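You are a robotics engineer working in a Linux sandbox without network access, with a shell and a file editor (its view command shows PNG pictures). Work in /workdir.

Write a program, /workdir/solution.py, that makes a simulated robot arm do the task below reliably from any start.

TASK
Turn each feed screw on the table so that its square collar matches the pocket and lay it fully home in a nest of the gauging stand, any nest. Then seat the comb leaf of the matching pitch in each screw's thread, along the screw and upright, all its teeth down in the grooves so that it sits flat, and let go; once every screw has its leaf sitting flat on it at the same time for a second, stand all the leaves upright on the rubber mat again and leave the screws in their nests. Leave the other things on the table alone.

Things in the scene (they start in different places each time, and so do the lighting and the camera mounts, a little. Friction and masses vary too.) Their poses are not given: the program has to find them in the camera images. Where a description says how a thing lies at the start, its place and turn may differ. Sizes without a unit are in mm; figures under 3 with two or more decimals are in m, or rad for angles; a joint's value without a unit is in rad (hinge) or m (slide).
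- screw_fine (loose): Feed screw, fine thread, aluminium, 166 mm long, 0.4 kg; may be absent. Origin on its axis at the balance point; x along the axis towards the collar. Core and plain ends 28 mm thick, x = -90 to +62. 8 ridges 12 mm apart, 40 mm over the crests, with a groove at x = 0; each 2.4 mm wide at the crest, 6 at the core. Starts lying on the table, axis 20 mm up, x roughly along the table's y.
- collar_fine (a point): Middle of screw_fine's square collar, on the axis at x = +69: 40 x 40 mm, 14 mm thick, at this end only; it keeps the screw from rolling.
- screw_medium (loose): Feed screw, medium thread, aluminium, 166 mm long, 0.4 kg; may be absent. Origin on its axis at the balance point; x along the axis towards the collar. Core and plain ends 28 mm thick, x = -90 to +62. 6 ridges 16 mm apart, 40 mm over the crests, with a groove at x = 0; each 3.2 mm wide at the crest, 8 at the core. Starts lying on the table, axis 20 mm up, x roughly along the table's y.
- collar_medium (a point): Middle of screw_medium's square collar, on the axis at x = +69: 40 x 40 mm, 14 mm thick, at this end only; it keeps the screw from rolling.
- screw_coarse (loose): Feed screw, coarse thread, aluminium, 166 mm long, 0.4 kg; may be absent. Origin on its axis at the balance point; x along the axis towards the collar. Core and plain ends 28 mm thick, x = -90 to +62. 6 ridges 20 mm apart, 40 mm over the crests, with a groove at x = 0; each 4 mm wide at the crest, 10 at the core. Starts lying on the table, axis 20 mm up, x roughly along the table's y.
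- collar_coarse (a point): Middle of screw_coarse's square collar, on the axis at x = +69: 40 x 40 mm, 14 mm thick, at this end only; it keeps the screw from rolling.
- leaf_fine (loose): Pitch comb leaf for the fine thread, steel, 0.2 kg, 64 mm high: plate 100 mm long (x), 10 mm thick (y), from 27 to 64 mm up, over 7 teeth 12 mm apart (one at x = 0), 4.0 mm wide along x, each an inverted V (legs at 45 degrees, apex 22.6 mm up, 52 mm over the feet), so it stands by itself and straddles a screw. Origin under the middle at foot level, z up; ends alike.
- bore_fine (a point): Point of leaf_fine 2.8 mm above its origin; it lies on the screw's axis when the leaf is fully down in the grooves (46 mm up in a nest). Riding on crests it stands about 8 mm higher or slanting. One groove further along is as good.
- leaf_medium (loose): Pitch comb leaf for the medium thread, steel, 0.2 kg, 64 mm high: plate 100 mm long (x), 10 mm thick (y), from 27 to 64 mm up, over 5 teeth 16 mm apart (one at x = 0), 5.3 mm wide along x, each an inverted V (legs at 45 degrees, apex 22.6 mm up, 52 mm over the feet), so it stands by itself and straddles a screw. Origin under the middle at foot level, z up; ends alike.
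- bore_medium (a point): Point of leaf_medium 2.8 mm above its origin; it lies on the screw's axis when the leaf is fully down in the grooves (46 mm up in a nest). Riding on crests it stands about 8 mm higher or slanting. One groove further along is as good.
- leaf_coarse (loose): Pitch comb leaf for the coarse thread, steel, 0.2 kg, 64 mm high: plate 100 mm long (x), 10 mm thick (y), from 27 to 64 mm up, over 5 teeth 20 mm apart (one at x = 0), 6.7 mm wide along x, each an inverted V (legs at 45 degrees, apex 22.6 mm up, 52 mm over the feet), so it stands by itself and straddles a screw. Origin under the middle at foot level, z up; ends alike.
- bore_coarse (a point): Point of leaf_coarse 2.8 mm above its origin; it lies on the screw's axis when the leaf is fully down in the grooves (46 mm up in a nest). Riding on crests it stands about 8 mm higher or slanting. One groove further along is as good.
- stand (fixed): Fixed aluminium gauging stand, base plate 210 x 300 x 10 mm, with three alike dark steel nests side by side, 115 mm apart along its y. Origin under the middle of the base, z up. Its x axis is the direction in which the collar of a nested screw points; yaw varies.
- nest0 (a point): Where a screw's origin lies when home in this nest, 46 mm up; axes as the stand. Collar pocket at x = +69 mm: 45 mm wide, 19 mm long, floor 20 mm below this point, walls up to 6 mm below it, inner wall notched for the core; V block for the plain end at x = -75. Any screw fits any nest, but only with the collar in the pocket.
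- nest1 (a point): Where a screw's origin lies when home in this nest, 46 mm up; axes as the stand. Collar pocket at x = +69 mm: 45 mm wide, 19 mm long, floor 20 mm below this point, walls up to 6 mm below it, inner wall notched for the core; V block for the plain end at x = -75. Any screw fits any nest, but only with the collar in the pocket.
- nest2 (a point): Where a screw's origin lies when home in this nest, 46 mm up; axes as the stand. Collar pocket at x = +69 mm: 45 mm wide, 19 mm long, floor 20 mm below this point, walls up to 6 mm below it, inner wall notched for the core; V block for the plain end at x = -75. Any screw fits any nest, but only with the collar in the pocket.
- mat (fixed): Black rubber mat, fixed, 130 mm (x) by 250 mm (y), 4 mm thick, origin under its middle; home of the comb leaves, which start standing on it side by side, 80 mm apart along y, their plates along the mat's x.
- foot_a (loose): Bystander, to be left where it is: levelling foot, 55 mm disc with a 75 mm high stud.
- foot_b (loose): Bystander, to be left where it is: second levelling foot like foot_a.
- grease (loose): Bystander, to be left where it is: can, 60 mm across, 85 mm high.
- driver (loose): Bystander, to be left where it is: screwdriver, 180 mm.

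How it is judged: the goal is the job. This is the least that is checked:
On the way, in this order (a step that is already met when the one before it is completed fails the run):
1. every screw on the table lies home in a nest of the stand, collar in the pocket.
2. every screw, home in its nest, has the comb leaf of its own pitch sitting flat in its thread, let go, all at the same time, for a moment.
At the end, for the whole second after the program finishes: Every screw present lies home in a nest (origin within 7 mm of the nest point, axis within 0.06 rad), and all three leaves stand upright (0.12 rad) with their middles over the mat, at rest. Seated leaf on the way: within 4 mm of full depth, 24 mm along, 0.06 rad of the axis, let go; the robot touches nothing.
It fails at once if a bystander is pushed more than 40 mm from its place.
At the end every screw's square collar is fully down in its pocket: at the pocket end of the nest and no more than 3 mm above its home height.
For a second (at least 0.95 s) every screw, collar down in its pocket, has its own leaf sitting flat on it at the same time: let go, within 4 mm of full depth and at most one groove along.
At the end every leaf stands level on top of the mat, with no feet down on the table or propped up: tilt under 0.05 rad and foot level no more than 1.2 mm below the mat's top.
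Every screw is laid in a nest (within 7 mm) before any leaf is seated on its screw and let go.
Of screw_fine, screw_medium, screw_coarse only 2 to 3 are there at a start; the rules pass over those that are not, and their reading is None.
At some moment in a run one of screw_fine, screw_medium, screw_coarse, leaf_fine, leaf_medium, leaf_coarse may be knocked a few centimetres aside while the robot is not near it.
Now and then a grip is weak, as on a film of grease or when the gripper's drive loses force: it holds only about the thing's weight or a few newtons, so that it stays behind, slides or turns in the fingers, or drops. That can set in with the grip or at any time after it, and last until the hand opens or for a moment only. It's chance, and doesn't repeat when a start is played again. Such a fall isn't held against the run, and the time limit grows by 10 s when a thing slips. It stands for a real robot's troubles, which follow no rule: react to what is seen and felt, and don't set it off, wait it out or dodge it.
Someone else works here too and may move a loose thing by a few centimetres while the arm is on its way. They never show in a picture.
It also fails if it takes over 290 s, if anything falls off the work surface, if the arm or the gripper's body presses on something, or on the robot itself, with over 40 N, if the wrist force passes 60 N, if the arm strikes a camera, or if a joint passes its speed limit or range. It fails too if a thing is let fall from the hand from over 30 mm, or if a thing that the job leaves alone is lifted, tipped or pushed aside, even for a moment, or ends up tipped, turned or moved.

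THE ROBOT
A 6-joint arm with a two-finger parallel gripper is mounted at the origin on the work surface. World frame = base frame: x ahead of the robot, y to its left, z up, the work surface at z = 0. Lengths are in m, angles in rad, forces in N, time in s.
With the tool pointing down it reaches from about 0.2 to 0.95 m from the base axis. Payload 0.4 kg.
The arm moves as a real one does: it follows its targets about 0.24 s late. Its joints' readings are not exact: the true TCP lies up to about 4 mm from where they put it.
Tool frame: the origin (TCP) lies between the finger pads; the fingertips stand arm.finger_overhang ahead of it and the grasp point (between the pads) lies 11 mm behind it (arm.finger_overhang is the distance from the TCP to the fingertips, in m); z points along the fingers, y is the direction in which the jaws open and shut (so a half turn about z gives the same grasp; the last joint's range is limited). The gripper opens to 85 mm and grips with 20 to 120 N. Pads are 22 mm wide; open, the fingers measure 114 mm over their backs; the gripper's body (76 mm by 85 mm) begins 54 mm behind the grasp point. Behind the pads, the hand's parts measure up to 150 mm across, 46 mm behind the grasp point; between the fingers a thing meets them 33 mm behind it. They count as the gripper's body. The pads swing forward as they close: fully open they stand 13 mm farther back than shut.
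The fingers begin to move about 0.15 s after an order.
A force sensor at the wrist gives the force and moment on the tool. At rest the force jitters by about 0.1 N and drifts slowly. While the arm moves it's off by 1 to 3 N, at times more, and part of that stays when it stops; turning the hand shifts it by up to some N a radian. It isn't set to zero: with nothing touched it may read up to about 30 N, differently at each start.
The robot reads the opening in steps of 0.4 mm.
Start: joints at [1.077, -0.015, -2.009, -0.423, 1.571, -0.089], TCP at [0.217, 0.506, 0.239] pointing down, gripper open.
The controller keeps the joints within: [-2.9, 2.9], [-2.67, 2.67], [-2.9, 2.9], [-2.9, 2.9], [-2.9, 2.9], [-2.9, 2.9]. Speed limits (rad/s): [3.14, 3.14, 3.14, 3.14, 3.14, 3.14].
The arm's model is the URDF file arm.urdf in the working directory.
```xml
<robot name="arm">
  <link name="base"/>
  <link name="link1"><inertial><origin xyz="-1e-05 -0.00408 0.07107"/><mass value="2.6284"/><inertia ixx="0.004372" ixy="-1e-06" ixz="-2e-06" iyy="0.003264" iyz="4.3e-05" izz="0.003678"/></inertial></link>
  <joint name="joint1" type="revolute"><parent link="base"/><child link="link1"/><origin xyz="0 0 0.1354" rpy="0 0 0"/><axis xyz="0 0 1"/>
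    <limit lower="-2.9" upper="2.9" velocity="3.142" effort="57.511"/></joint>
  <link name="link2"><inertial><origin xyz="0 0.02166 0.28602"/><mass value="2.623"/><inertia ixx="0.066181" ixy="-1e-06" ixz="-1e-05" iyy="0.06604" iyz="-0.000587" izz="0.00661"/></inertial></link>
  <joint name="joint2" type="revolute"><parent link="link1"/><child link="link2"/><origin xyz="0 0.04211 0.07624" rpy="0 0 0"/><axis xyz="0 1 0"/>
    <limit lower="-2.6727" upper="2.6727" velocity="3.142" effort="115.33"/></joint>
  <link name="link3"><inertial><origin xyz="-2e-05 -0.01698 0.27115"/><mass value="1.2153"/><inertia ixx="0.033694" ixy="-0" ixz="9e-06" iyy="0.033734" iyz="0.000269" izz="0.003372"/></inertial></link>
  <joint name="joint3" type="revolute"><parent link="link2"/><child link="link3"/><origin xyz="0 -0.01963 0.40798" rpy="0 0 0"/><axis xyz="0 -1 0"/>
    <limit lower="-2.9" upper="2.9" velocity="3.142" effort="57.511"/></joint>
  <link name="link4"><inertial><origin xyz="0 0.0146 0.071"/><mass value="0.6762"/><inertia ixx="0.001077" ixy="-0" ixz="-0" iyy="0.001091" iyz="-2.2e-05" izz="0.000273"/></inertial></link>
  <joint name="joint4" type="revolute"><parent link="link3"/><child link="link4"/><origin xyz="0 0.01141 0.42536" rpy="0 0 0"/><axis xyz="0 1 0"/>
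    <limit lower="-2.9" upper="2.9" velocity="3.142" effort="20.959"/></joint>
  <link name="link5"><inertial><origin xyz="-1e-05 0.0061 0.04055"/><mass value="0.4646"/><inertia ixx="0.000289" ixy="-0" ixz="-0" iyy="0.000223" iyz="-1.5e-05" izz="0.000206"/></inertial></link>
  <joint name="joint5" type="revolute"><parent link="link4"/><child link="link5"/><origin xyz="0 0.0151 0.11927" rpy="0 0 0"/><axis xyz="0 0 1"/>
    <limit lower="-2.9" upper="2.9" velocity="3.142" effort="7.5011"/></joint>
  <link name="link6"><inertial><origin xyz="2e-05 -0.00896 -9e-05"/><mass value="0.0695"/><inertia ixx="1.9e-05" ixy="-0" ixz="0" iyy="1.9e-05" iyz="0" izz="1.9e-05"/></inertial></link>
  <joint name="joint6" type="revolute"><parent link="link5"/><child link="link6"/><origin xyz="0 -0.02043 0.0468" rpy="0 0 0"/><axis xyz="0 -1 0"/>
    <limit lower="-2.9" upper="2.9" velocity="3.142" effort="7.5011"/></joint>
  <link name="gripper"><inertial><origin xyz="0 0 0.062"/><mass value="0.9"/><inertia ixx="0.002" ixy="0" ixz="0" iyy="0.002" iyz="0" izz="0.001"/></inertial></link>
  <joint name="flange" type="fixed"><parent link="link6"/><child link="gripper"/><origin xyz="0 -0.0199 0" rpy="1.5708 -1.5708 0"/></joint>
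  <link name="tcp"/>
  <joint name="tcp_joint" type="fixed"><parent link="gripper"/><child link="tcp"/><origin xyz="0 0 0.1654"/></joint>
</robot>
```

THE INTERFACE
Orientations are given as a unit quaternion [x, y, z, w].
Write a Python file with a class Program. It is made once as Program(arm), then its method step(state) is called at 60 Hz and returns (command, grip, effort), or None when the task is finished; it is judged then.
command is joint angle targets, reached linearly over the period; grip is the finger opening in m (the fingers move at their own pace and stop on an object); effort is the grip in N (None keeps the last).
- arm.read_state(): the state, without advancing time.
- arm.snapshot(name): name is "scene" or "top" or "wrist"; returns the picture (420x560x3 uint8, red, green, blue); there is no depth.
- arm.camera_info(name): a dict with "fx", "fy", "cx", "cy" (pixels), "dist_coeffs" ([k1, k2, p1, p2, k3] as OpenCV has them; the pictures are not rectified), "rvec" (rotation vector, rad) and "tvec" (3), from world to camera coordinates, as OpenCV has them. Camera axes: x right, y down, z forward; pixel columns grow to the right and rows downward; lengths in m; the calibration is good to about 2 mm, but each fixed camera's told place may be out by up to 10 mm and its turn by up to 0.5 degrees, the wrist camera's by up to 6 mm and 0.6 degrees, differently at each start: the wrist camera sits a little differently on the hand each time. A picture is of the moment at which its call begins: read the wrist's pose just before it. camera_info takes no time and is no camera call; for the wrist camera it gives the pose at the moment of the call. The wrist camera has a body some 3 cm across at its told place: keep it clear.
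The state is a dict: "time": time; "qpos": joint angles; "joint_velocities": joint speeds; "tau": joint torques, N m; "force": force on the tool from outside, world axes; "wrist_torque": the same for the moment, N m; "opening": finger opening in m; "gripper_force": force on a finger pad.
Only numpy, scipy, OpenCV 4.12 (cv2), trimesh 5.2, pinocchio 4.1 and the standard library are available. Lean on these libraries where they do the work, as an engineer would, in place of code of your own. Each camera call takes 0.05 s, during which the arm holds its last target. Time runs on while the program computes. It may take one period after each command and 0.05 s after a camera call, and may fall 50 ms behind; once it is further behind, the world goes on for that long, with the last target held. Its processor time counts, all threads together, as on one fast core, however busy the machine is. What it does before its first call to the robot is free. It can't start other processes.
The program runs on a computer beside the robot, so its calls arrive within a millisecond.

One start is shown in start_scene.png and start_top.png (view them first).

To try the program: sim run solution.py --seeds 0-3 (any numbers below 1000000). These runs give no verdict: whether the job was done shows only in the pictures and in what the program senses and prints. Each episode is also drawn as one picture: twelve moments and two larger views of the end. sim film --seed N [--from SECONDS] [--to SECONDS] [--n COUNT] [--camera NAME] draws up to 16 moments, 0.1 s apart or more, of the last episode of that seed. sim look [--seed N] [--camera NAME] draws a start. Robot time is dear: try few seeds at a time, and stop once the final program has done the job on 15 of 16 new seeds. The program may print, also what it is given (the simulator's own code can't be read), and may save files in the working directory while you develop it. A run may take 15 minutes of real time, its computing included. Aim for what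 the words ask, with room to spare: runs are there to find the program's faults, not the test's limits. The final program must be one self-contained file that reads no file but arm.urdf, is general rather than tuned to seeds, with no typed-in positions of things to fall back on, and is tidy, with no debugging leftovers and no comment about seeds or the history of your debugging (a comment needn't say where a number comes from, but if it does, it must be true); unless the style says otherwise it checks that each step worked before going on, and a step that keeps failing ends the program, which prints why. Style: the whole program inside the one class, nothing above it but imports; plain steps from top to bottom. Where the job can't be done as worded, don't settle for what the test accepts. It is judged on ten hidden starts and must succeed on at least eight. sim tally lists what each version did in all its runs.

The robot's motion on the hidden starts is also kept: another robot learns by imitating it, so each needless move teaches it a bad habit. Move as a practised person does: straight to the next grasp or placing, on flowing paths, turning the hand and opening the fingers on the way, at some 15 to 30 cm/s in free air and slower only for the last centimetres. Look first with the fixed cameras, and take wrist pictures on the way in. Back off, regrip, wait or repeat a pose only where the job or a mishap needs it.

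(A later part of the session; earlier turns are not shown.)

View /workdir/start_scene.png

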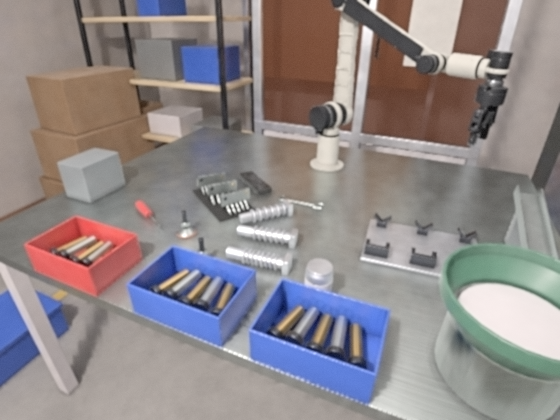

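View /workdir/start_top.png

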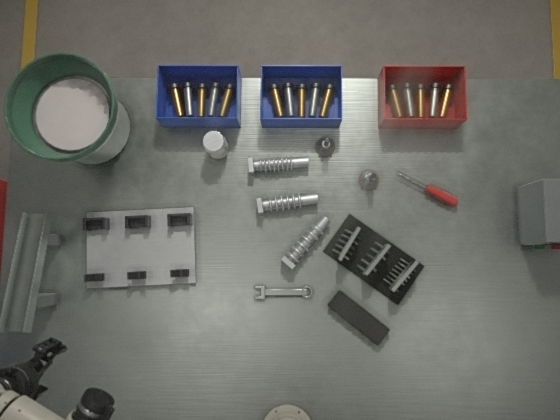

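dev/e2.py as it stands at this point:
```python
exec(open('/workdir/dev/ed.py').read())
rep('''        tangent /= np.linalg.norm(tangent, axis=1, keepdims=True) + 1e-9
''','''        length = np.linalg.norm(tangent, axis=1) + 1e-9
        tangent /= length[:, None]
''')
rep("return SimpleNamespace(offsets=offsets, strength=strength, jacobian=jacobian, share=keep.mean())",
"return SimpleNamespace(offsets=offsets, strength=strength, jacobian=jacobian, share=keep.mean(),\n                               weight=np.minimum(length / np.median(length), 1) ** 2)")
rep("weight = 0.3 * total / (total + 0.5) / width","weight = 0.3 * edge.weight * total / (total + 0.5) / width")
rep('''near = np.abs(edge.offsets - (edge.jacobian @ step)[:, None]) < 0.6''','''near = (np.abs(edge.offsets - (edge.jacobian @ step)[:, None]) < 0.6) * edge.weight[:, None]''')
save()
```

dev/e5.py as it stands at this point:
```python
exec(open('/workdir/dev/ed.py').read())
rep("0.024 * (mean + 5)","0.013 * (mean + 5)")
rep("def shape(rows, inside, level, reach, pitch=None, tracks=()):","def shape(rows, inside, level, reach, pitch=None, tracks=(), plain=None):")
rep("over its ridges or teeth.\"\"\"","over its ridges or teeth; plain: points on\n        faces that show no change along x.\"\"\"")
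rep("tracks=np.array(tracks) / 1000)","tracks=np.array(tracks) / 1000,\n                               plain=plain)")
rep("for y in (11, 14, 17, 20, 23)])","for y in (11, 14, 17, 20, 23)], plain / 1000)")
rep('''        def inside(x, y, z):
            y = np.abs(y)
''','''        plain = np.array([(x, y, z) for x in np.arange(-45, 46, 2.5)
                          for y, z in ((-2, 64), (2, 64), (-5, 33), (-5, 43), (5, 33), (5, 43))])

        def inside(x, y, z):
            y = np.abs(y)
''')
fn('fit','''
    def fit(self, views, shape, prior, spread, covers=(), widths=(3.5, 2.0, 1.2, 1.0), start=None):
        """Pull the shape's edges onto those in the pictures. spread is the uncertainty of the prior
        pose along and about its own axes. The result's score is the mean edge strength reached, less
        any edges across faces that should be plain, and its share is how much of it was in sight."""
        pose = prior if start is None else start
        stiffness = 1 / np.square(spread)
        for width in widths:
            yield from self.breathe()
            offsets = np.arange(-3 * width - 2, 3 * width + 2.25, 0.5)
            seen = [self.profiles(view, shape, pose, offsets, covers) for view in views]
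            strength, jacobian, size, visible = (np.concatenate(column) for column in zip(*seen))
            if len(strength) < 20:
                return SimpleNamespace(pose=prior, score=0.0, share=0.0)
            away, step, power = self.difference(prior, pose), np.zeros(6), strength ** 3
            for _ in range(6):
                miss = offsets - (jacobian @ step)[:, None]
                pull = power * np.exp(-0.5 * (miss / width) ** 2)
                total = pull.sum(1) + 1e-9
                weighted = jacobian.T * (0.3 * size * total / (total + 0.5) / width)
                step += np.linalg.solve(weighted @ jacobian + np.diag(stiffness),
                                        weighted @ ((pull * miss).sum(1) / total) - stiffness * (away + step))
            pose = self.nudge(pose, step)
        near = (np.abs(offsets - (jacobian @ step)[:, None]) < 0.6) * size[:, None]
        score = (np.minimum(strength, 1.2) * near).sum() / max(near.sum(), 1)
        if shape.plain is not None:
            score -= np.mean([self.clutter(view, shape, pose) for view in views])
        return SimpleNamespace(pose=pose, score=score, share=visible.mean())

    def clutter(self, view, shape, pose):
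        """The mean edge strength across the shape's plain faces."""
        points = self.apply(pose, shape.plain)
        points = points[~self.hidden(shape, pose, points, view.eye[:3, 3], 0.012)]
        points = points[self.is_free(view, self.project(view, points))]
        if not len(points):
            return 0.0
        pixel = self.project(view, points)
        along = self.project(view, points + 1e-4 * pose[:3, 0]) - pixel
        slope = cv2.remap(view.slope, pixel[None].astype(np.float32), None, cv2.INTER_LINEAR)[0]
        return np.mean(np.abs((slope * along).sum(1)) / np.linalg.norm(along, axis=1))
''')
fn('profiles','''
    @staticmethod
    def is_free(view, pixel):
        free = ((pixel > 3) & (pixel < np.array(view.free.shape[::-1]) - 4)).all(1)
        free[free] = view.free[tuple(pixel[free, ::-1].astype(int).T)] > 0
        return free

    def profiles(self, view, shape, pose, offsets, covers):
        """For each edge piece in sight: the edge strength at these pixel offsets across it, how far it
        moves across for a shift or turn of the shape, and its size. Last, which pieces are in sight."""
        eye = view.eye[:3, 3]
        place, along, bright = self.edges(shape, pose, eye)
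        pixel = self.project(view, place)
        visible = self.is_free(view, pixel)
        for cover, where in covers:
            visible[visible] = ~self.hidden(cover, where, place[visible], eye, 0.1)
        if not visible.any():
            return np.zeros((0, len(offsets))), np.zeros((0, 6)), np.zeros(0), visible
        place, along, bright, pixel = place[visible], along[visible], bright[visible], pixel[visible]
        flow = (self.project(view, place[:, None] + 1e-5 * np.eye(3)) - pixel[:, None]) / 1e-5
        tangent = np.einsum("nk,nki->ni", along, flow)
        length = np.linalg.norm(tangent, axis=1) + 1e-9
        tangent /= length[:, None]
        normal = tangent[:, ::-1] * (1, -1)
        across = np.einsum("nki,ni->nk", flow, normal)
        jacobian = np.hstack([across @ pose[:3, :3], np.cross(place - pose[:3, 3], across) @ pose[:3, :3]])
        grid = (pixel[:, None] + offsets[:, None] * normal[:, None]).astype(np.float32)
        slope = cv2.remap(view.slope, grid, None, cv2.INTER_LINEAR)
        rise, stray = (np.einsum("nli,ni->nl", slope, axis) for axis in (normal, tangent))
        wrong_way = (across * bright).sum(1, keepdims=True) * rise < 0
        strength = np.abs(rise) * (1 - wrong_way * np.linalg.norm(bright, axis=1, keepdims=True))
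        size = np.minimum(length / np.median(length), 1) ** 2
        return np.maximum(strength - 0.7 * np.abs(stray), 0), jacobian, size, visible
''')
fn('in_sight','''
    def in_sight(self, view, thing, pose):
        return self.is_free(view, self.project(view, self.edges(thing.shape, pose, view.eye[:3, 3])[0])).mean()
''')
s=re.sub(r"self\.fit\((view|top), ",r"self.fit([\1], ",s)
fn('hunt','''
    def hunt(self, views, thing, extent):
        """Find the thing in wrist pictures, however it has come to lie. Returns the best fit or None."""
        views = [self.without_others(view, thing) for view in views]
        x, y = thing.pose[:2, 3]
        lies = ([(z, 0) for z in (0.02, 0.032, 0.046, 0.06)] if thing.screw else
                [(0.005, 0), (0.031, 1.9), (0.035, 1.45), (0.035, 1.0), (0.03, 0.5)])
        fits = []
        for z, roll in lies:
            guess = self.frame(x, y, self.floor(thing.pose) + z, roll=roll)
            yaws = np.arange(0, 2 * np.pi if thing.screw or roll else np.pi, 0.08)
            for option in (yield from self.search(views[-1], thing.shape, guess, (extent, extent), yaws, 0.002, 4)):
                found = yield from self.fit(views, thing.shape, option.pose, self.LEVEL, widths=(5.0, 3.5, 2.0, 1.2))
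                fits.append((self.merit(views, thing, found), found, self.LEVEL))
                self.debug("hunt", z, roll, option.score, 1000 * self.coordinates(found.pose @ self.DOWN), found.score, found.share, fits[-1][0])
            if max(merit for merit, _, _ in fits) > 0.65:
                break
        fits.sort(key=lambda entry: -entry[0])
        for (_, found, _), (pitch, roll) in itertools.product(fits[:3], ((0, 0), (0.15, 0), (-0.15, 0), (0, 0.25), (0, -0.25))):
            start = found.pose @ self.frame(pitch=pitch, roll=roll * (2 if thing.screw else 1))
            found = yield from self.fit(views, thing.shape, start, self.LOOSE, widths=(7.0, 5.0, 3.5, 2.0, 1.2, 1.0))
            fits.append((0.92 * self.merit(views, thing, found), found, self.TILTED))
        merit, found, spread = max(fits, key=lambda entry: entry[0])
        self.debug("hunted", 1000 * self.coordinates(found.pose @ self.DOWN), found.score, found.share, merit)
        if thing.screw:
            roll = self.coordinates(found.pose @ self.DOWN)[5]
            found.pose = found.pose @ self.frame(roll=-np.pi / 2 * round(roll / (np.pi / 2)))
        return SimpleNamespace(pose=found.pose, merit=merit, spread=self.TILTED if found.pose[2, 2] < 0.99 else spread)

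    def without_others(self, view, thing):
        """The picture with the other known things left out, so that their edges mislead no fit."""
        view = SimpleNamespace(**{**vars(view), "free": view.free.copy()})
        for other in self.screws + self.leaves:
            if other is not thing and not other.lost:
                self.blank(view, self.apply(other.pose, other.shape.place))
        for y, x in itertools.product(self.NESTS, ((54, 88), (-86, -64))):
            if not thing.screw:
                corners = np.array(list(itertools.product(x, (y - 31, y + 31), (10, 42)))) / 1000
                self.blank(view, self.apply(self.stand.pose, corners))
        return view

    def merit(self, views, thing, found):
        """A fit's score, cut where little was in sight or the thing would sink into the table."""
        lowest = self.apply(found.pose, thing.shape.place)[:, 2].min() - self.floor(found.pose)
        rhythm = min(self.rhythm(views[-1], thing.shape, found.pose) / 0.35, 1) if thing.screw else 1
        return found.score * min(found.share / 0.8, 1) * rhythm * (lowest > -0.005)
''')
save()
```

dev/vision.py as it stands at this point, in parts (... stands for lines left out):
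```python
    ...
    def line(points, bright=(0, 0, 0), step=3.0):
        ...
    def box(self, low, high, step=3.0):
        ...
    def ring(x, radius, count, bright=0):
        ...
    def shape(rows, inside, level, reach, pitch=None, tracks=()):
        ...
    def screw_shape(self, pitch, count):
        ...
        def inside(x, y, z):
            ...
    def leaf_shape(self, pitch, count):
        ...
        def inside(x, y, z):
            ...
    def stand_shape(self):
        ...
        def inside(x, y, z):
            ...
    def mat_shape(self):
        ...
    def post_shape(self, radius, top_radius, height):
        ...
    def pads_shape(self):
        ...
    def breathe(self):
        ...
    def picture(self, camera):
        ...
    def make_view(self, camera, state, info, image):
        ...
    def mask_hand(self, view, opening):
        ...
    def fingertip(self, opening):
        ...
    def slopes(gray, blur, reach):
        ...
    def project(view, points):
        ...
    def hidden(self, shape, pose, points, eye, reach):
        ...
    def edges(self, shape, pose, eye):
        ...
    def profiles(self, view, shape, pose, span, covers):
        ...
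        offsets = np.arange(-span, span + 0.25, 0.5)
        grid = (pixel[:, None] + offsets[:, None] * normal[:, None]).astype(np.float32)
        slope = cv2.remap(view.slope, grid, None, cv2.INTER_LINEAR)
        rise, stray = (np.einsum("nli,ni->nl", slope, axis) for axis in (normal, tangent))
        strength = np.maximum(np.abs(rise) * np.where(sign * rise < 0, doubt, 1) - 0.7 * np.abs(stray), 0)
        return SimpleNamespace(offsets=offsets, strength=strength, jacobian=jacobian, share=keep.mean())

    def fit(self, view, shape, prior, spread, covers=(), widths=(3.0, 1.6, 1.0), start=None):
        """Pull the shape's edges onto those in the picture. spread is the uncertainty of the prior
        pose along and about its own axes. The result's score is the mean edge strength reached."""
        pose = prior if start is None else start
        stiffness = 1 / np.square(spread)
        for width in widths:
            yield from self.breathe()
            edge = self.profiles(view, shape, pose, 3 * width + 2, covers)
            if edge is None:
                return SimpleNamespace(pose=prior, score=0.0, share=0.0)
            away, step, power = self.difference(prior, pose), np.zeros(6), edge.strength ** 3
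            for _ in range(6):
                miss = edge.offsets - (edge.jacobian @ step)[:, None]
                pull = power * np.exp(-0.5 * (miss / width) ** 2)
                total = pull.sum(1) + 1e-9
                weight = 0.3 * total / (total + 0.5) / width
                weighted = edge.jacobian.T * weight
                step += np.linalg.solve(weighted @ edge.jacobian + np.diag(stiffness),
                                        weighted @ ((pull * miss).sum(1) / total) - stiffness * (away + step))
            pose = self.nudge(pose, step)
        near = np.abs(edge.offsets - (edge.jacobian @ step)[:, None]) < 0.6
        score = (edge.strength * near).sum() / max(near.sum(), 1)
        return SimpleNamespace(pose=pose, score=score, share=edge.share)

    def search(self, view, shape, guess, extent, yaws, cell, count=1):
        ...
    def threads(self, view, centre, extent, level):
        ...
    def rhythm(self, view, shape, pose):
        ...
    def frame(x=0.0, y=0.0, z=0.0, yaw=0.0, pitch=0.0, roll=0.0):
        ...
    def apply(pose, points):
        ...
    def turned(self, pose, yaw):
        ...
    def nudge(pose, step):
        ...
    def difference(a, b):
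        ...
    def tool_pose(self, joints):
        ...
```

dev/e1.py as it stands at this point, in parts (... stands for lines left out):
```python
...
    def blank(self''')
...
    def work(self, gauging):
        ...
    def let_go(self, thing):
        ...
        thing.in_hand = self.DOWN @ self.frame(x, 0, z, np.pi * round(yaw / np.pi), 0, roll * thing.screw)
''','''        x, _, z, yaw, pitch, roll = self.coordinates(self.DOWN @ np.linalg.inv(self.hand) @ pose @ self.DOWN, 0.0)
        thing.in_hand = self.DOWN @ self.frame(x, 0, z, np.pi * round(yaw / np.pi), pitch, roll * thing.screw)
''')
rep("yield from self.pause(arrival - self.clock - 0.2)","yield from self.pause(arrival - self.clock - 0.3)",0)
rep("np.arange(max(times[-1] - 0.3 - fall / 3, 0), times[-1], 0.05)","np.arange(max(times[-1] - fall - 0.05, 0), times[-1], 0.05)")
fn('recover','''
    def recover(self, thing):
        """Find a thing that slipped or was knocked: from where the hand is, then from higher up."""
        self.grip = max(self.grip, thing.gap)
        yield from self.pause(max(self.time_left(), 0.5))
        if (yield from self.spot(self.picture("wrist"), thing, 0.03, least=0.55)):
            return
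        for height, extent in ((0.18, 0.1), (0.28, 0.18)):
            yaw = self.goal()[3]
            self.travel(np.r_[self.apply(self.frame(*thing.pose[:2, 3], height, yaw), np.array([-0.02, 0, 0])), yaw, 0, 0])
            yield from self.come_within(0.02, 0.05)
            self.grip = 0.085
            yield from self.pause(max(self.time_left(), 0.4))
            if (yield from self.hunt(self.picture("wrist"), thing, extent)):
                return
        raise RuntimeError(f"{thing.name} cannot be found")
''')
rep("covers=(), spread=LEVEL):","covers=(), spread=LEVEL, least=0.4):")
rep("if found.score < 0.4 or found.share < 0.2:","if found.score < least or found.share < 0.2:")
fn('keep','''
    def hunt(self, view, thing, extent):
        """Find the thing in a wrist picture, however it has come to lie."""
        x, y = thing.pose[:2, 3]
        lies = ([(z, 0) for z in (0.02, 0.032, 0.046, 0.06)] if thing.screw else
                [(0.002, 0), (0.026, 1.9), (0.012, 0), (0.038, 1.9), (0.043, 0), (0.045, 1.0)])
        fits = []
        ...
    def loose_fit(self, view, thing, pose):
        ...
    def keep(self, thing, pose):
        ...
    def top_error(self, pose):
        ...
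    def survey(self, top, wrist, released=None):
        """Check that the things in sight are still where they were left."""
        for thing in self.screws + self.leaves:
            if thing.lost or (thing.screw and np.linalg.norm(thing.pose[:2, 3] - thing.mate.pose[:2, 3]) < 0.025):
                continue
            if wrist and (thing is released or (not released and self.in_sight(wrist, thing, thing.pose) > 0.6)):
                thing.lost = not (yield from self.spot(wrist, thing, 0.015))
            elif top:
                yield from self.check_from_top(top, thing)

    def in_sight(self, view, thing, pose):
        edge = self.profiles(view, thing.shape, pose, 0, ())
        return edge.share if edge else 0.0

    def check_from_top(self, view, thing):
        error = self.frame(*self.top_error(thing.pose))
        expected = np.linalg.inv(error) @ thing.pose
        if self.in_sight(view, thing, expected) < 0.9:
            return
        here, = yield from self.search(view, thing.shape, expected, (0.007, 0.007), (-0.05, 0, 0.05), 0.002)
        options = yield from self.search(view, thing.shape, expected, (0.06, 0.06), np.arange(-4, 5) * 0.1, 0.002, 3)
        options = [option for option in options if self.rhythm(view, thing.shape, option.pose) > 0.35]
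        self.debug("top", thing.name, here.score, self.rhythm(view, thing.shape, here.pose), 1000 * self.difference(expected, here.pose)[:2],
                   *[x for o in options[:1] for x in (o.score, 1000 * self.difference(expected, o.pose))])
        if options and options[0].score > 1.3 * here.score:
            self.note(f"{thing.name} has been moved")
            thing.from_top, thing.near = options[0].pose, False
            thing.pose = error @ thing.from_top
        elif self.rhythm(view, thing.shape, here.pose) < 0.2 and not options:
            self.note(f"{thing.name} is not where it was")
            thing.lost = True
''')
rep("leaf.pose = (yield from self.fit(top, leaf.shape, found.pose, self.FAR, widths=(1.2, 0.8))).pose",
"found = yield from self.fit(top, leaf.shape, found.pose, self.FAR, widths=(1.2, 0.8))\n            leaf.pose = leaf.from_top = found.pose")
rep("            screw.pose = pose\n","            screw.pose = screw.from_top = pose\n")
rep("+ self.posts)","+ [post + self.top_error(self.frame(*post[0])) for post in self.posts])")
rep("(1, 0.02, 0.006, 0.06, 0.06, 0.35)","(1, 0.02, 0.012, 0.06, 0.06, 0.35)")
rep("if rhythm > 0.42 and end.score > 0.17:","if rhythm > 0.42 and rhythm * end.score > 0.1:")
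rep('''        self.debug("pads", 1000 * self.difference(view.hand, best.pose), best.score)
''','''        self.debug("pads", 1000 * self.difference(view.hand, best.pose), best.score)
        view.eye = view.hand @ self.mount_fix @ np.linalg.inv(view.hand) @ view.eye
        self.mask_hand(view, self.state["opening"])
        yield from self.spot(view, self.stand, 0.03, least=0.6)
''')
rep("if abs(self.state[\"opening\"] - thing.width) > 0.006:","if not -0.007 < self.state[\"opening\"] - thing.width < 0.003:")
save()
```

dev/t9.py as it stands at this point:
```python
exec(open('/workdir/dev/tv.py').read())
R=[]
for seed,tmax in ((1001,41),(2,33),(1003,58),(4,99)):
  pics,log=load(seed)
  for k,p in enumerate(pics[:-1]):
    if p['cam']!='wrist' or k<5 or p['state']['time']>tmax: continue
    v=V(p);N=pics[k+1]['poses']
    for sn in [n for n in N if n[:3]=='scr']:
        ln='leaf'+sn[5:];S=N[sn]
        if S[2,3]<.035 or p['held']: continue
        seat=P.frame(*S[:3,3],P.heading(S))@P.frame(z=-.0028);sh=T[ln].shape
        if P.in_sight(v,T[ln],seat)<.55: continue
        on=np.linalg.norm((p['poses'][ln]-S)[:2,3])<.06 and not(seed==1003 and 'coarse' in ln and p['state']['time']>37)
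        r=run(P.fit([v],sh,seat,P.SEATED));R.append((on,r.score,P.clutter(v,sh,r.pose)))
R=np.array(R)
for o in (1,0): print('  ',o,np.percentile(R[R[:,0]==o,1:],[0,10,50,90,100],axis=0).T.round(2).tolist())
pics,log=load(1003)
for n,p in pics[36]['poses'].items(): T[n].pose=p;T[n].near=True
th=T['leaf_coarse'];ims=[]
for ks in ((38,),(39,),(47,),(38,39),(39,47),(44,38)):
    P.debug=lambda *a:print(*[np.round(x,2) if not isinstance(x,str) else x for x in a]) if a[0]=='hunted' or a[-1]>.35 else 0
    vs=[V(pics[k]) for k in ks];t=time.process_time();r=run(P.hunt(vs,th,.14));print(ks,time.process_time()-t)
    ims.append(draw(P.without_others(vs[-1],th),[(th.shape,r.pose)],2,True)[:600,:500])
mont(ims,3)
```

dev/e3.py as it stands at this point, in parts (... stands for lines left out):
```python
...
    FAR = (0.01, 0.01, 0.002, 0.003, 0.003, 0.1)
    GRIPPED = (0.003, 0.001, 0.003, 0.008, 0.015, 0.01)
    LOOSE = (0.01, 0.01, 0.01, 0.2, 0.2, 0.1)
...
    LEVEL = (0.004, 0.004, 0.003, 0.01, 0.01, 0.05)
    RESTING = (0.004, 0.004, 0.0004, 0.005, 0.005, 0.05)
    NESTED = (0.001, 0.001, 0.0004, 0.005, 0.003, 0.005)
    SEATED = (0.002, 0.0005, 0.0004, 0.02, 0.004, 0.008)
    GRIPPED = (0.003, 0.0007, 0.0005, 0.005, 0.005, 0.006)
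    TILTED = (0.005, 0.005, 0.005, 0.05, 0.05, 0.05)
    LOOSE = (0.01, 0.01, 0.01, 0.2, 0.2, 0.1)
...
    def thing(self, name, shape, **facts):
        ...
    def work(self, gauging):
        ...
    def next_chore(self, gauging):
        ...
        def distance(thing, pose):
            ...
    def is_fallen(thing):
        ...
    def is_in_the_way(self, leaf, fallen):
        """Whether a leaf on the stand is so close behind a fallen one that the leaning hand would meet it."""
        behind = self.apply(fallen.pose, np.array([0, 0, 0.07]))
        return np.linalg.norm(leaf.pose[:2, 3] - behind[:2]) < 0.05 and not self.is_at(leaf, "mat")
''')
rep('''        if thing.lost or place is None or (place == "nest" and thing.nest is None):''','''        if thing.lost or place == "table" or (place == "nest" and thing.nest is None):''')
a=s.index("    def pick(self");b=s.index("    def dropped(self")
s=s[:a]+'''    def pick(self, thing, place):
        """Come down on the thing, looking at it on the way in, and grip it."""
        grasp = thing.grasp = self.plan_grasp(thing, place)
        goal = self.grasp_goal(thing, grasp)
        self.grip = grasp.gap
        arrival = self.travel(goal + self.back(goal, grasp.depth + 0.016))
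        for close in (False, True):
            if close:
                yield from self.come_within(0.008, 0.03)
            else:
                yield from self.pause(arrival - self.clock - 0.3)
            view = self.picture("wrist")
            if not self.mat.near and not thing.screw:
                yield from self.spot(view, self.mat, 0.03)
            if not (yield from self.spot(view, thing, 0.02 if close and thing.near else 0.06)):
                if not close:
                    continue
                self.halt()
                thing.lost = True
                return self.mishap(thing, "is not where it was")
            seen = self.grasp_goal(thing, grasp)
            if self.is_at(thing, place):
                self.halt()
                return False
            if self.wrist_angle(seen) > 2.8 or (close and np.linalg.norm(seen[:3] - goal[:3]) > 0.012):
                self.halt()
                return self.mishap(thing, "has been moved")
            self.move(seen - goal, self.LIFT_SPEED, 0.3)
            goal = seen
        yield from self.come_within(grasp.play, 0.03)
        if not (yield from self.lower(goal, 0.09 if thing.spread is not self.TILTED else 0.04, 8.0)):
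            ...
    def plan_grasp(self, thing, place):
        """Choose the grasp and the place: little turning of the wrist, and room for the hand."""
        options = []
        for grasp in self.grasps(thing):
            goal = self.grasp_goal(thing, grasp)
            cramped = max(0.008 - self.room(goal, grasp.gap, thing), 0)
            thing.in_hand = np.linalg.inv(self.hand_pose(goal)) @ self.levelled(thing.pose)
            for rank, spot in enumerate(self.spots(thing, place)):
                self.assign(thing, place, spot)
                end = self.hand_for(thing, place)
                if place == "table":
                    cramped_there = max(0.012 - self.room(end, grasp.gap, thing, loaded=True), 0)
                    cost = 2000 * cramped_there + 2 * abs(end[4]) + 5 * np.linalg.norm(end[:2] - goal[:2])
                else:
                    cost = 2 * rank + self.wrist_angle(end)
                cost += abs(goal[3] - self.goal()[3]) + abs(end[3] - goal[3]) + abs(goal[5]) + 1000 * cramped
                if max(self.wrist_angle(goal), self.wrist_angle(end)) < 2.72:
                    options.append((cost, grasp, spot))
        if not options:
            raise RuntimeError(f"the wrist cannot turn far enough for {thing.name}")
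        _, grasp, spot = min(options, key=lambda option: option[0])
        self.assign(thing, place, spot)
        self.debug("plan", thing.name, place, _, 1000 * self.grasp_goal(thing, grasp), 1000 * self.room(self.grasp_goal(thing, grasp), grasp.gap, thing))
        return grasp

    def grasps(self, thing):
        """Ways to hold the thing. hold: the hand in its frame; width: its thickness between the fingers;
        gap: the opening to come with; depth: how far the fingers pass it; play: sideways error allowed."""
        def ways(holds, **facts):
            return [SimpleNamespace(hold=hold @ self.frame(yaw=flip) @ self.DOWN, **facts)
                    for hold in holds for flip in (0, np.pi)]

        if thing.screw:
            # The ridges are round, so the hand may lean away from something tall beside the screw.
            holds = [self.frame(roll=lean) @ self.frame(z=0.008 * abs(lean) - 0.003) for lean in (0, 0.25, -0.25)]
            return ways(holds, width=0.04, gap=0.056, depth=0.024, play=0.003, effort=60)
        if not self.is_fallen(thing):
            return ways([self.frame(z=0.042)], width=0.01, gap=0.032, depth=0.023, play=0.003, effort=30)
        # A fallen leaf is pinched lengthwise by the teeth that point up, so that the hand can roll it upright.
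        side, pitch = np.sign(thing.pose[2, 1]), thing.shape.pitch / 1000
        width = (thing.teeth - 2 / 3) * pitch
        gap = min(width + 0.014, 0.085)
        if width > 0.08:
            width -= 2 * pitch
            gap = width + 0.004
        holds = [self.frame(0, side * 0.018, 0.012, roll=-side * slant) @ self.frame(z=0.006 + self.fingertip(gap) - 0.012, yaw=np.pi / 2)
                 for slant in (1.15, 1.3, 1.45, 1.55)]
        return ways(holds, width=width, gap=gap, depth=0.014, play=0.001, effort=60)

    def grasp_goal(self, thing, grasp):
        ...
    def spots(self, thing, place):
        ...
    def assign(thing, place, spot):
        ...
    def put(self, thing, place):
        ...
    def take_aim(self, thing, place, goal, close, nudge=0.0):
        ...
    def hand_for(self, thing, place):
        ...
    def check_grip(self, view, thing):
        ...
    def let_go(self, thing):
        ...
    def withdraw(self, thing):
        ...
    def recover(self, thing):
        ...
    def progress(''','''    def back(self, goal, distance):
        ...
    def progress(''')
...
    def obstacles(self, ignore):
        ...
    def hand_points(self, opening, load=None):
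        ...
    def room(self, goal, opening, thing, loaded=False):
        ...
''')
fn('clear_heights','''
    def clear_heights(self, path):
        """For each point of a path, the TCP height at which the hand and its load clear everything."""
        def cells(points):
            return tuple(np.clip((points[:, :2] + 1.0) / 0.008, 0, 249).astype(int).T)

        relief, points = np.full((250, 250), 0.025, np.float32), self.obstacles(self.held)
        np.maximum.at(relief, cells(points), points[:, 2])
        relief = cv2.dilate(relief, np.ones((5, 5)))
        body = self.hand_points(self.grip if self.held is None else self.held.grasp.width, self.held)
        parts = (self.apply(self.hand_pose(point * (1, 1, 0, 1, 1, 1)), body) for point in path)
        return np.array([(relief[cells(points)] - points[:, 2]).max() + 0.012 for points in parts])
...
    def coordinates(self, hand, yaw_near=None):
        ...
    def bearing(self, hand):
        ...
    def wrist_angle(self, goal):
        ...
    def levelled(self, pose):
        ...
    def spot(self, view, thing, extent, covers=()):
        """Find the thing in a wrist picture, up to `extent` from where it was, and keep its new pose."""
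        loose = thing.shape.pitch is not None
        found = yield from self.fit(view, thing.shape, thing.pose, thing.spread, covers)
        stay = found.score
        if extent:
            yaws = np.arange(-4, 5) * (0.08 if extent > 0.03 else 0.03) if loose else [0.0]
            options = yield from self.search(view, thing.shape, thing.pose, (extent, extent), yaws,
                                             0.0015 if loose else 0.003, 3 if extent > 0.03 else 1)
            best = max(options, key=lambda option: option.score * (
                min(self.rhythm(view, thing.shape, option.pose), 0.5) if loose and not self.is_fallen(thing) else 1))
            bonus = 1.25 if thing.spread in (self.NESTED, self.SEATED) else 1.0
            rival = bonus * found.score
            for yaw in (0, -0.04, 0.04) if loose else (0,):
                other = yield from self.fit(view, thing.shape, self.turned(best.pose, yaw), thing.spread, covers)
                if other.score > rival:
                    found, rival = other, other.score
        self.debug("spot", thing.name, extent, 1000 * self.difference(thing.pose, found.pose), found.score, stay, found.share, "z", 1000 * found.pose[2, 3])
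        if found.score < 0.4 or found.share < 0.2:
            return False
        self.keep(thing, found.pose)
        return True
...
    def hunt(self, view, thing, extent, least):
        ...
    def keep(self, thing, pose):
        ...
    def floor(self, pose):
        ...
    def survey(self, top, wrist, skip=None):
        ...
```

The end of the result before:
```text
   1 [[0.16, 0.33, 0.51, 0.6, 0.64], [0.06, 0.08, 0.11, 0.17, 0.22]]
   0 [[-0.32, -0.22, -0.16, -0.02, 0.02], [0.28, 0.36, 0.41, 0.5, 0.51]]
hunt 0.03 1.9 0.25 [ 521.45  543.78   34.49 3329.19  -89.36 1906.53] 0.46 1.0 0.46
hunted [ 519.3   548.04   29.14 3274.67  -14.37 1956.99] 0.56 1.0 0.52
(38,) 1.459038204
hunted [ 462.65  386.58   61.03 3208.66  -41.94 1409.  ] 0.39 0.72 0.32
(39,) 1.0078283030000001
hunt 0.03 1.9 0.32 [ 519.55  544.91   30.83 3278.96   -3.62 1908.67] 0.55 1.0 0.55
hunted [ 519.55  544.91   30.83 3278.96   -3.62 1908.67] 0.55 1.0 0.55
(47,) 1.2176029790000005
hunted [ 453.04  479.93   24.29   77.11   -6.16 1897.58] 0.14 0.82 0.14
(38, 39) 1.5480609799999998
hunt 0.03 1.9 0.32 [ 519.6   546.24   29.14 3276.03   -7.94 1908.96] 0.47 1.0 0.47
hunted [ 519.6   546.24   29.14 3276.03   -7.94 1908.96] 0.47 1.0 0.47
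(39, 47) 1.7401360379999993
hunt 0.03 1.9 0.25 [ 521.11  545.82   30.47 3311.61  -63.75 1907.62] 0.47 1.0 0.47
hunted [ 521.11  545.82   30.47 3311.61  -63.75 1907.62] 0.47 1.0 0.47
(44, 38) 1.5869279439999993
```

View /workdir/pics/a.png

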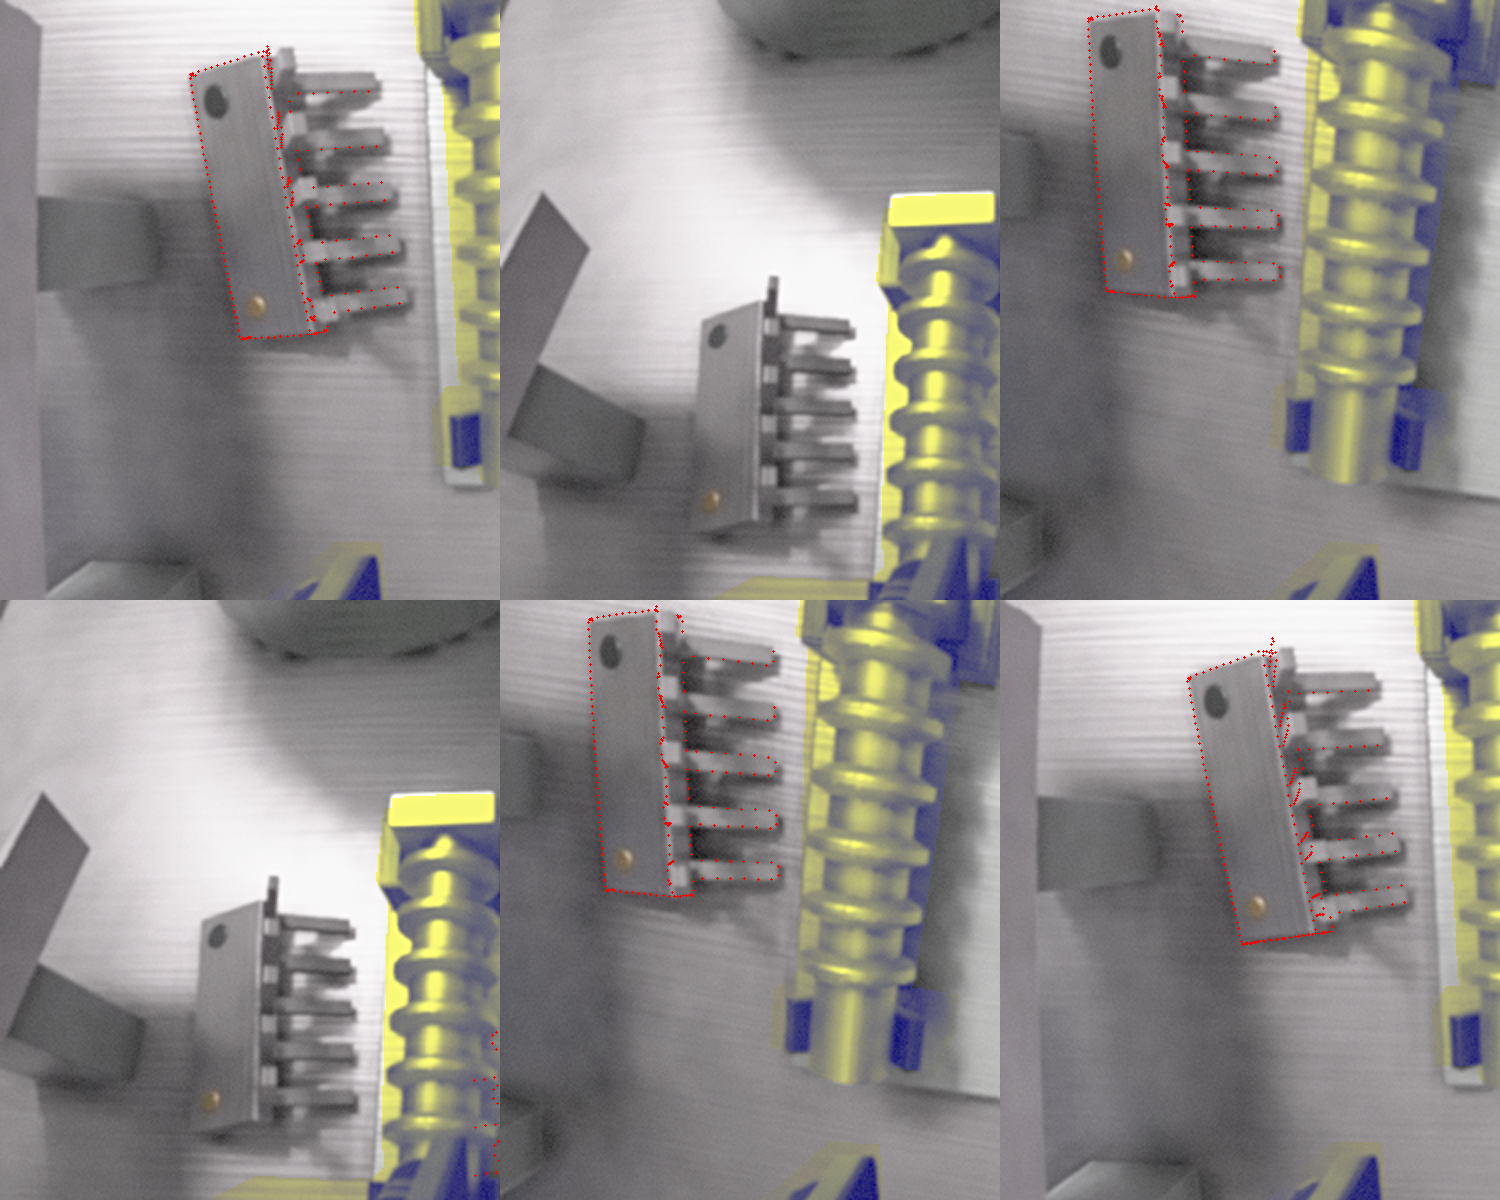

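```bash
cd /workdir; cat > dev/e6.py <<'E'
exec(open('/workdir/dev/ed.py').read())
s=re.sub(r"self\.fit\(\[(view|top)\], ",r"self.fit(\1, ",s)
rep("def fit(self, views, shape","def fit(self, view, shape")
rep("onto those in the pictures.","onto those in the picture.")
rep('''            seen = [self.profiles(view, shape, pose, offsets, covers) for view in views]
            strength, jacobian, size, visible = (np.concatenate(column) for column in zip(*seen))
''','''            strength, jacobian, size, visible = self.profiles(view, shape, pose, offsets, covers)
''')
rep("score -= np.mean([self.clutter(view, shape, pose) for view in views])","score -= max(self.clutter(view, shape, pose) - 0.1, 0)")
rep('''            rows += self.line([(x, side * 5, 25.4), (x, side * 26.5, 3.9)], step=5.0)
            rows += self.line([(x, side * 26.5, 3.9), (tooth * pitch, side * 26.5, 3.9)])
''','''            rows += self.line([(x, side * 5, 25.4), (x, side * 26.5, 3.9), (tooth * pitch, side * 26.5, 3.9)], step=5.0)
            rows += self.line([(x, side * 26.5, 3.9), (x, side * 22.6, 0), (tooth * pitch, side * 22.6, 0)], step=5.0)
            rows += self.line([(x, side * 22.6, 0), (x, side * 4, 18.6)], step=8.0)
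''')
fn('recover','''
    def recover(self, thing):
        """Find a thing that slipped or was knocked: from where the hand is, then from higher up."""
        self.grip = max(self.grip, 0.056 if thing.screw else 0.032)
        if np.linalg.norm(thing.pose[:2, 3] - self.goal()[:2]) < 0.04:
            yield from self.pause(max(self.time_left(), 0.5))
            if (yield from self.hunt(self.picture("wrist"), thing, [(0, 0)], 0.6)):
                return
        around = list(itertools.product((0, -0.08, 0.08), repeat=2))
        for height, tiles, least in ((0.14, around[:1], 0.45), (0.24, around, 0.35)):
            yaw = self.bearing(thing.pose @ self.frame(z=0.185)) if height > 0.2 else self.goal()[3]
            above = self.frame(*thing.pose[:2, 3], height, yaw) @ self.frame(x=-0.03)
            self.travel(self.coordinates(above @ self.DOWN))
            yield from self.come_within(0.02, 0.04)
            self.grip = 0.085
            yield from self.pause(max(self.time_left(), 0.4))
            if (yield from self.hunt(self.picture("wrist"), thing, tiles, least)):
                return
        raise RuntimeError(f"{thing.name} cannot be found")
''')
rep("self.bearing(thing.pose @ self.frame(z=0.185))","self.bearing(self.frame(*thing.pose[:3, 3]))")
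fn('hunt','''
    def hunt(self, view, thing, tiles, least):
        """Find the thing in a wrist picture, however it has come to lie, in tiles around its last place."""
        others = [other for other in self.screws + self.leaves if other is not thing and not other.lost]
        covers = [(other.shape, other.pose) for other in others if np.linalg.norm((other.pose - thing.pose)[:2, 3]) < 0.15]
        clear = SimpleNamespace(**{**vars(view), "free": view.free.copy()})
        for other in others:
            self.blank(clear, self.apply(other.pose, other.shape.place))
        fits = []

        def try_fit(pose, spread, factor=1.0):
            found = yield from self.fit(view, thing.shape, pose, spread, covers, (5.0, 3.5, 2.0, 1.2, 1.0))
            found.spread, found.merit = spread, factor * self.merit(view, thing, found, others)
            self.debug("hunt", 1000 * self.coordinates(found.pose @ self.DOWN), found.score, found.share, found.merit)
            fits.append(found)
            fits.sort(key=lambda found: -found.merit)

        # Back in its place, which the picture needs to confirm only faintly.
        if thing.screw:
            for y in self.NESTS:
                yield from try_fit(self.stand.pose @ self.frame(0, y / 1000, 0.046), self.NESTED, 1.1)
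        elif thing.mate in others and self.is_at(thing.mate, "nest"):
            yield from try_fit(self.target(thing, "screw"), self.SEATED, 1.8)
        # Lying flat, or propped on something: height of the origin over the ground, and roll.
        flat = [(0.02, 0)] if thing.screw else [(0.0, 0), (0.0263, 1.914)]
        propped = [(0.032, 0), (0.046, 0)] if thing.screw else [(0.038, 0), (0.028, 1.45), (0.025, 1.0), (0.02, 0.5)]
        for (z, roll), (x, y) in [*itertools.product(flat, tiles), *itertools.product(propped, tiles[:1])]:
            if fits and fits[0].merit > 0.68:
                break
            guess = self.frame(*(thing.pose[:2, 3] + (x, y)), roll=roll)
            guess[2, 3] = self.ground(guess) + z
            yaws = np.arange(0, 2 * np.pi if thing.screw or roll else np.pi, 0.08)
            for option in (yield from self.search(view if z == 0.038 else clear, thing.shape, guess, (0.05, 0.05), yaws, 0.002, 2)):
                option.pose[2, 3] = self.ground(option.pose) + z
                yield from try_fit(option.pose, *((self.FLAT, 1.0) if (z, roll) in flat else (self.TILTED, 0.9)))
        if fits[0].merit < 0.8:
            for found, (pitch, roll) in itertools.product(fits[:3], ((0, 0), (0.15, 0), (-0.15, 0), (0, 0.25), (0, -0.25))):
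                yield from try_fit(found.pose @ self.frame(pitch=pitch, roll=roll * (2 if thing.screw else 1)), self.LOOSE, 0.88)
        found = fits[0]
        self.debug("hunted", 1000 * self.coordinates(found.pose @ self.DOWN), found.score, found.share, found.merit, found.spread)
        if found.merit < least:
            return False
        thing.spread = self.TILTED if found.spread is self.LOOSE else found.spread
        if thing.screw:
            quarter_turns = round(self.coordinates(found.pose @ self.DOWN)[5] / (np.pi / 2))
            found.pose = found.pose @ self.frame(roll=-np.pi / 2 * quarter_turns)
            thing.nest = min(self.NESTS, key=lambda y: abs(self.difference(self.stand.pose, found.pose)[1] - y / 1000))
        self.keep(thing, found.pose)
        return True
''')
fn('without_others','')
fn('merit','''
    def merit(self, view, thing, found, others):
        """A fit's score, cut where little was in sight, and nil where the thing would be inside another."""
        points = self.apply(found.pose, thing.shape.place)
        if points[:, 2].min() < self.floor(found.pose) - 0.005:
            return 0.0
        for other in others + [self.stand]:
            if other.shape.inside(*(1000 * self.apply(np.linalg.inv(other.pose), points)).T).mean() > 0.08:
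                return 0.0
            if other.shape.level == thing.shape.level and np.linalg.norm((other.pose - found.pose)[:3, 3]) < 0.025:
                return 0.0
        rhythm = min(self.rhythm(view, thing.shape, found.pose) / 0.35, 1) if thing.screw else 1
        return found.score * min(found.share / 0.7, 1) * rhythm

    def ground(self, pose):
        """The height of the flat surface under a pose: the stand's plate, the mat or the table."""
        for fixture, size, top in ((self.stand, (0.105, 0.15), 0.01), (self.mat, (0.065, 0.125), 0.004)):
            if (np.abs(self.difference(fixture.pose, pose)[:2]) < size).all():
                return fixture.pose[2, 3] + top
        return self.floor(pose)
''')
rep("    RESTING = ","    FLAT = (0.004, 0.004, 0.001, 0.01, 0.008, 0.05)\n    RESTING = ")
rep("if found.score < 0.4 or found.share < 0.2:","if found.score < (0.2 if thing.spread is self.SEATED else 0.35) or found.share < 0.2:")
rep('''            bonus = 1.25 if thing.spread in (self.NESTED, self.SEATED) else 1.0
            rival = bonus * found.score
''','''            rival = found.score + (0.15 if thing.spread in (self.NESTED, self.SEATED) else 0)
''')
fn('check_from_top','''
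    def check_from_top(self, view, thing):
        error = self.frame(*self.top_error(thing.pose))
        expected = np.linalg.inv(error) @ thing.pose
        if self.in_sight(view, thing, expected) < 0.9:
            return
        here, = yield from self.search(view, thing.shape, expected, (0.007, 0.007), (-0.05, 0, 0.05), 0.002)
        options = yield from self.search(view, thing.shape, expected, (0.06, 0.06), np.arange(-4, 5) * 0.1, 0.002, 3)
        options = [option for option in options if self.rhythm(view, thing.shape, option.pose) > 0.35]
        self.debug("top", thing.name, thing.spread is self.SEATED, here.score, self.rhythm(view, thing.shape, here.pose),
                   0 if thing.screw else self.clutter(view, thing.shape, here.pose), 1000 * self.difference(expected, here.pose)[:2],
                   *[x for o in options[:1] for x in (o.score, 1000 * self.difference(expected, o.pose))])
        moved = bool(options) and options[0].score > 1.3 * here.score
        if moved and thing.spread in (self.LEVEL, self.FLAT, self.RESTING):
            self.note(f"{thing.name} has been moved")
            thing.pose, thing.from_top, thing.near = error @ options[0].pose, options[0].pose, False
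        elif moved or here.score < 0.15 or self.rhythm(view, thing.shape, here.pose) < 0.2:
            self.note(f"{thing.name} has left its place")
            thing.lost = True
            thing.pose = error @ self.newcomer(view, expected)

    def newcomer(self, view, near):
        """Where, close to a pose, a top picture shows edges that neither known things nor the bare table explain."""
        view = SimpleNamespace(**{**vars(view), "free": view.free.copy()})
        for other in self.screws + self.leaves:
            if not other.lost:
                self.blank(view, self.apply(other.pose, other.shape.place) - self.top_error(other.pose))
        fresh = np.clip(self.relief(view) - self.background, 0, 0.06) * cv2.erode(view.free, None)
        offsets = np.array(list(itertools.product(np.arange(-0.14, 0.141, 0.005), repeat=2)))
        spots = np.c_[near[:2, 3] + offsets, np.full(len(offsets), 0.03)]
        pixels = self.project(view, spots)[None].astype(np.float32)
        return self.frame(*spots[cv2.remap(cv2.GaussianBlur(fresh, (0, 0), 10), pixels, None, cv2.INTER_LINEAR).argmax()])

    @staticmethod
    def relief(view):
        return cv2.magnitude(*(cv2.Sobel(view.gray, cv2.CV_32F, dx, 1 - dx, scale=1 / 8) for dx in (1, 0)))
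''')
rep('''            self.blank(top, self.apply(leaf.pose, leaf.shape.place))
''','')
rep('''        for fixture in (self.stand, self.mat):
            self.blank(top, self.apply(fixture.pose, fixture.shape.place))
''','''        for thing in (self.stand, self.mat, *self.leaves):
            self.blank(top, self.apply(thing.pose, thing.shape.place))
''')
rep('''        yield from self.find_posts(top, middle)
''','''        yield from self.find_posts(top, middle)
        top.free[:] = 1
        for thing in self.screws + self.leaves:
            self.blank(top, self.apply(thing.pose, thing.shape.place))
        self.background = cv2.dilate(self.relief(top), None) * top.free
''')
rep("relief, points = np.full","tops, points = np.full");rep("np.maximum.at(relief,","np.maximum.at(tops,");rep("relief = cv2.dilate(relief, np.ones((5, 5)))","tops = cv2.dilate(tops, np.ones((5, 5)))");rep("(relief[cells(points)]","(tops[cells(points)]")
rep("for slant in (1.15, 1.3, 1.45, 1.55)]","for slant in (1.1, 1.25, 1.4, 1.5)]")
rep("+ abs(goal[5]) + 1000 * cramped","+ 3 * np.hypot(*goal[4:]) + 1000 * cramped")
rep("self.lower(goal, 0.09 if thing.spread is not self.TILTED else 0.04, 8.0)","self.lower(goal, 0.09 if thing.failures == 0 and place != \"table\" else 0.035, 8.0)")
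save()
E
python3 dev/e6.py; cat > dev/t9.py <<'E'
exec(open('/workdir/dev/tv.py').read())
pics,log=load(1003)
for n,p in pics[36]['poses'].items(): T[n].pose=p;T[n].near=True;T[n].from_top=pics[1]['poses'][n]
top=V(pics[0]);top.free[:]=1
for t in P.screws+P.leaves: P.blank(top,P.apply(t.from_top,t.shape.place))
P.background=cv2.dilate(P.relief(top),None)*top.free
th=T['leaf_coarse'];ims=[];th.lost=True;p0=th.pose
for k in (30,36):
    g=P.frame(*P.top_error(p0))@P.newcomer(V(pics[k]),p0);print(pr(g))
for k in (38,39,40,44,47,48):
    P.debug=lambda *a:print(*[np.round(x,2) if not isinstance(x,str) else x for x in a]) if a[0]=='hunted' or a[-1]>.3 else 0
    th.pose=g;v=V(pics[k]);t=time.process_time();r=run(P.hunt(v,th,[(0,0)],.3));print(k,time.process_time()-t)
    ims.append(draw(v,[(th.shape,th.pose)],2,True)[:600,:500])
mont(ims,3)
E
python3 dev/t9.py | grep -v '^hunt '
```

```text
[523.34 562.05  30.57   0.    -0.     0.  ]
[513.34 552.05  30.57   0.    -0.     0.  ]
hunted [ 519.07  547.51   26.16 3274.77   -1.49 1916.23] 0.74 1.0 0.74 [0.   0.   0.   0.01 0.01 0.05]
38 0.554717415
hunted [ 520.    548.39   25.55 3274.85    4.17 1910.68] 0.53 1.0 0.53 [0.   0.   0.   0.01 0.01 0.05]
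39 1.061866943
hunted [ 519.72  547.96   26.42 3277.64   -0.61 1906.67] 0.58 1.0 0.58 [0.   0.   0.   0.01 0.01 0.05]
40 1.1362430629999998
hunted [ 519.6   548.12   26.67 3276.58   -4.07 1910.71] 0.54 1.0 0.54 [0.   0.   0.   0.01 0.01 0.05]
44 1.2314124880000001
hunted [ 519.21  547.6    26.56 3274.77   -1.42 1910.26] 0.72 1.0 0.72 [0.   0.   0.   0.01 0.01 0.05]
47 0.5595894640000001
hunted [ 519.73  548.36   26.15 3273.54    3.32 1911.43] 0.6 1.0 0.6 [0.   0.   0.   0.01 0.01 0.05]
48 1.201437275
```

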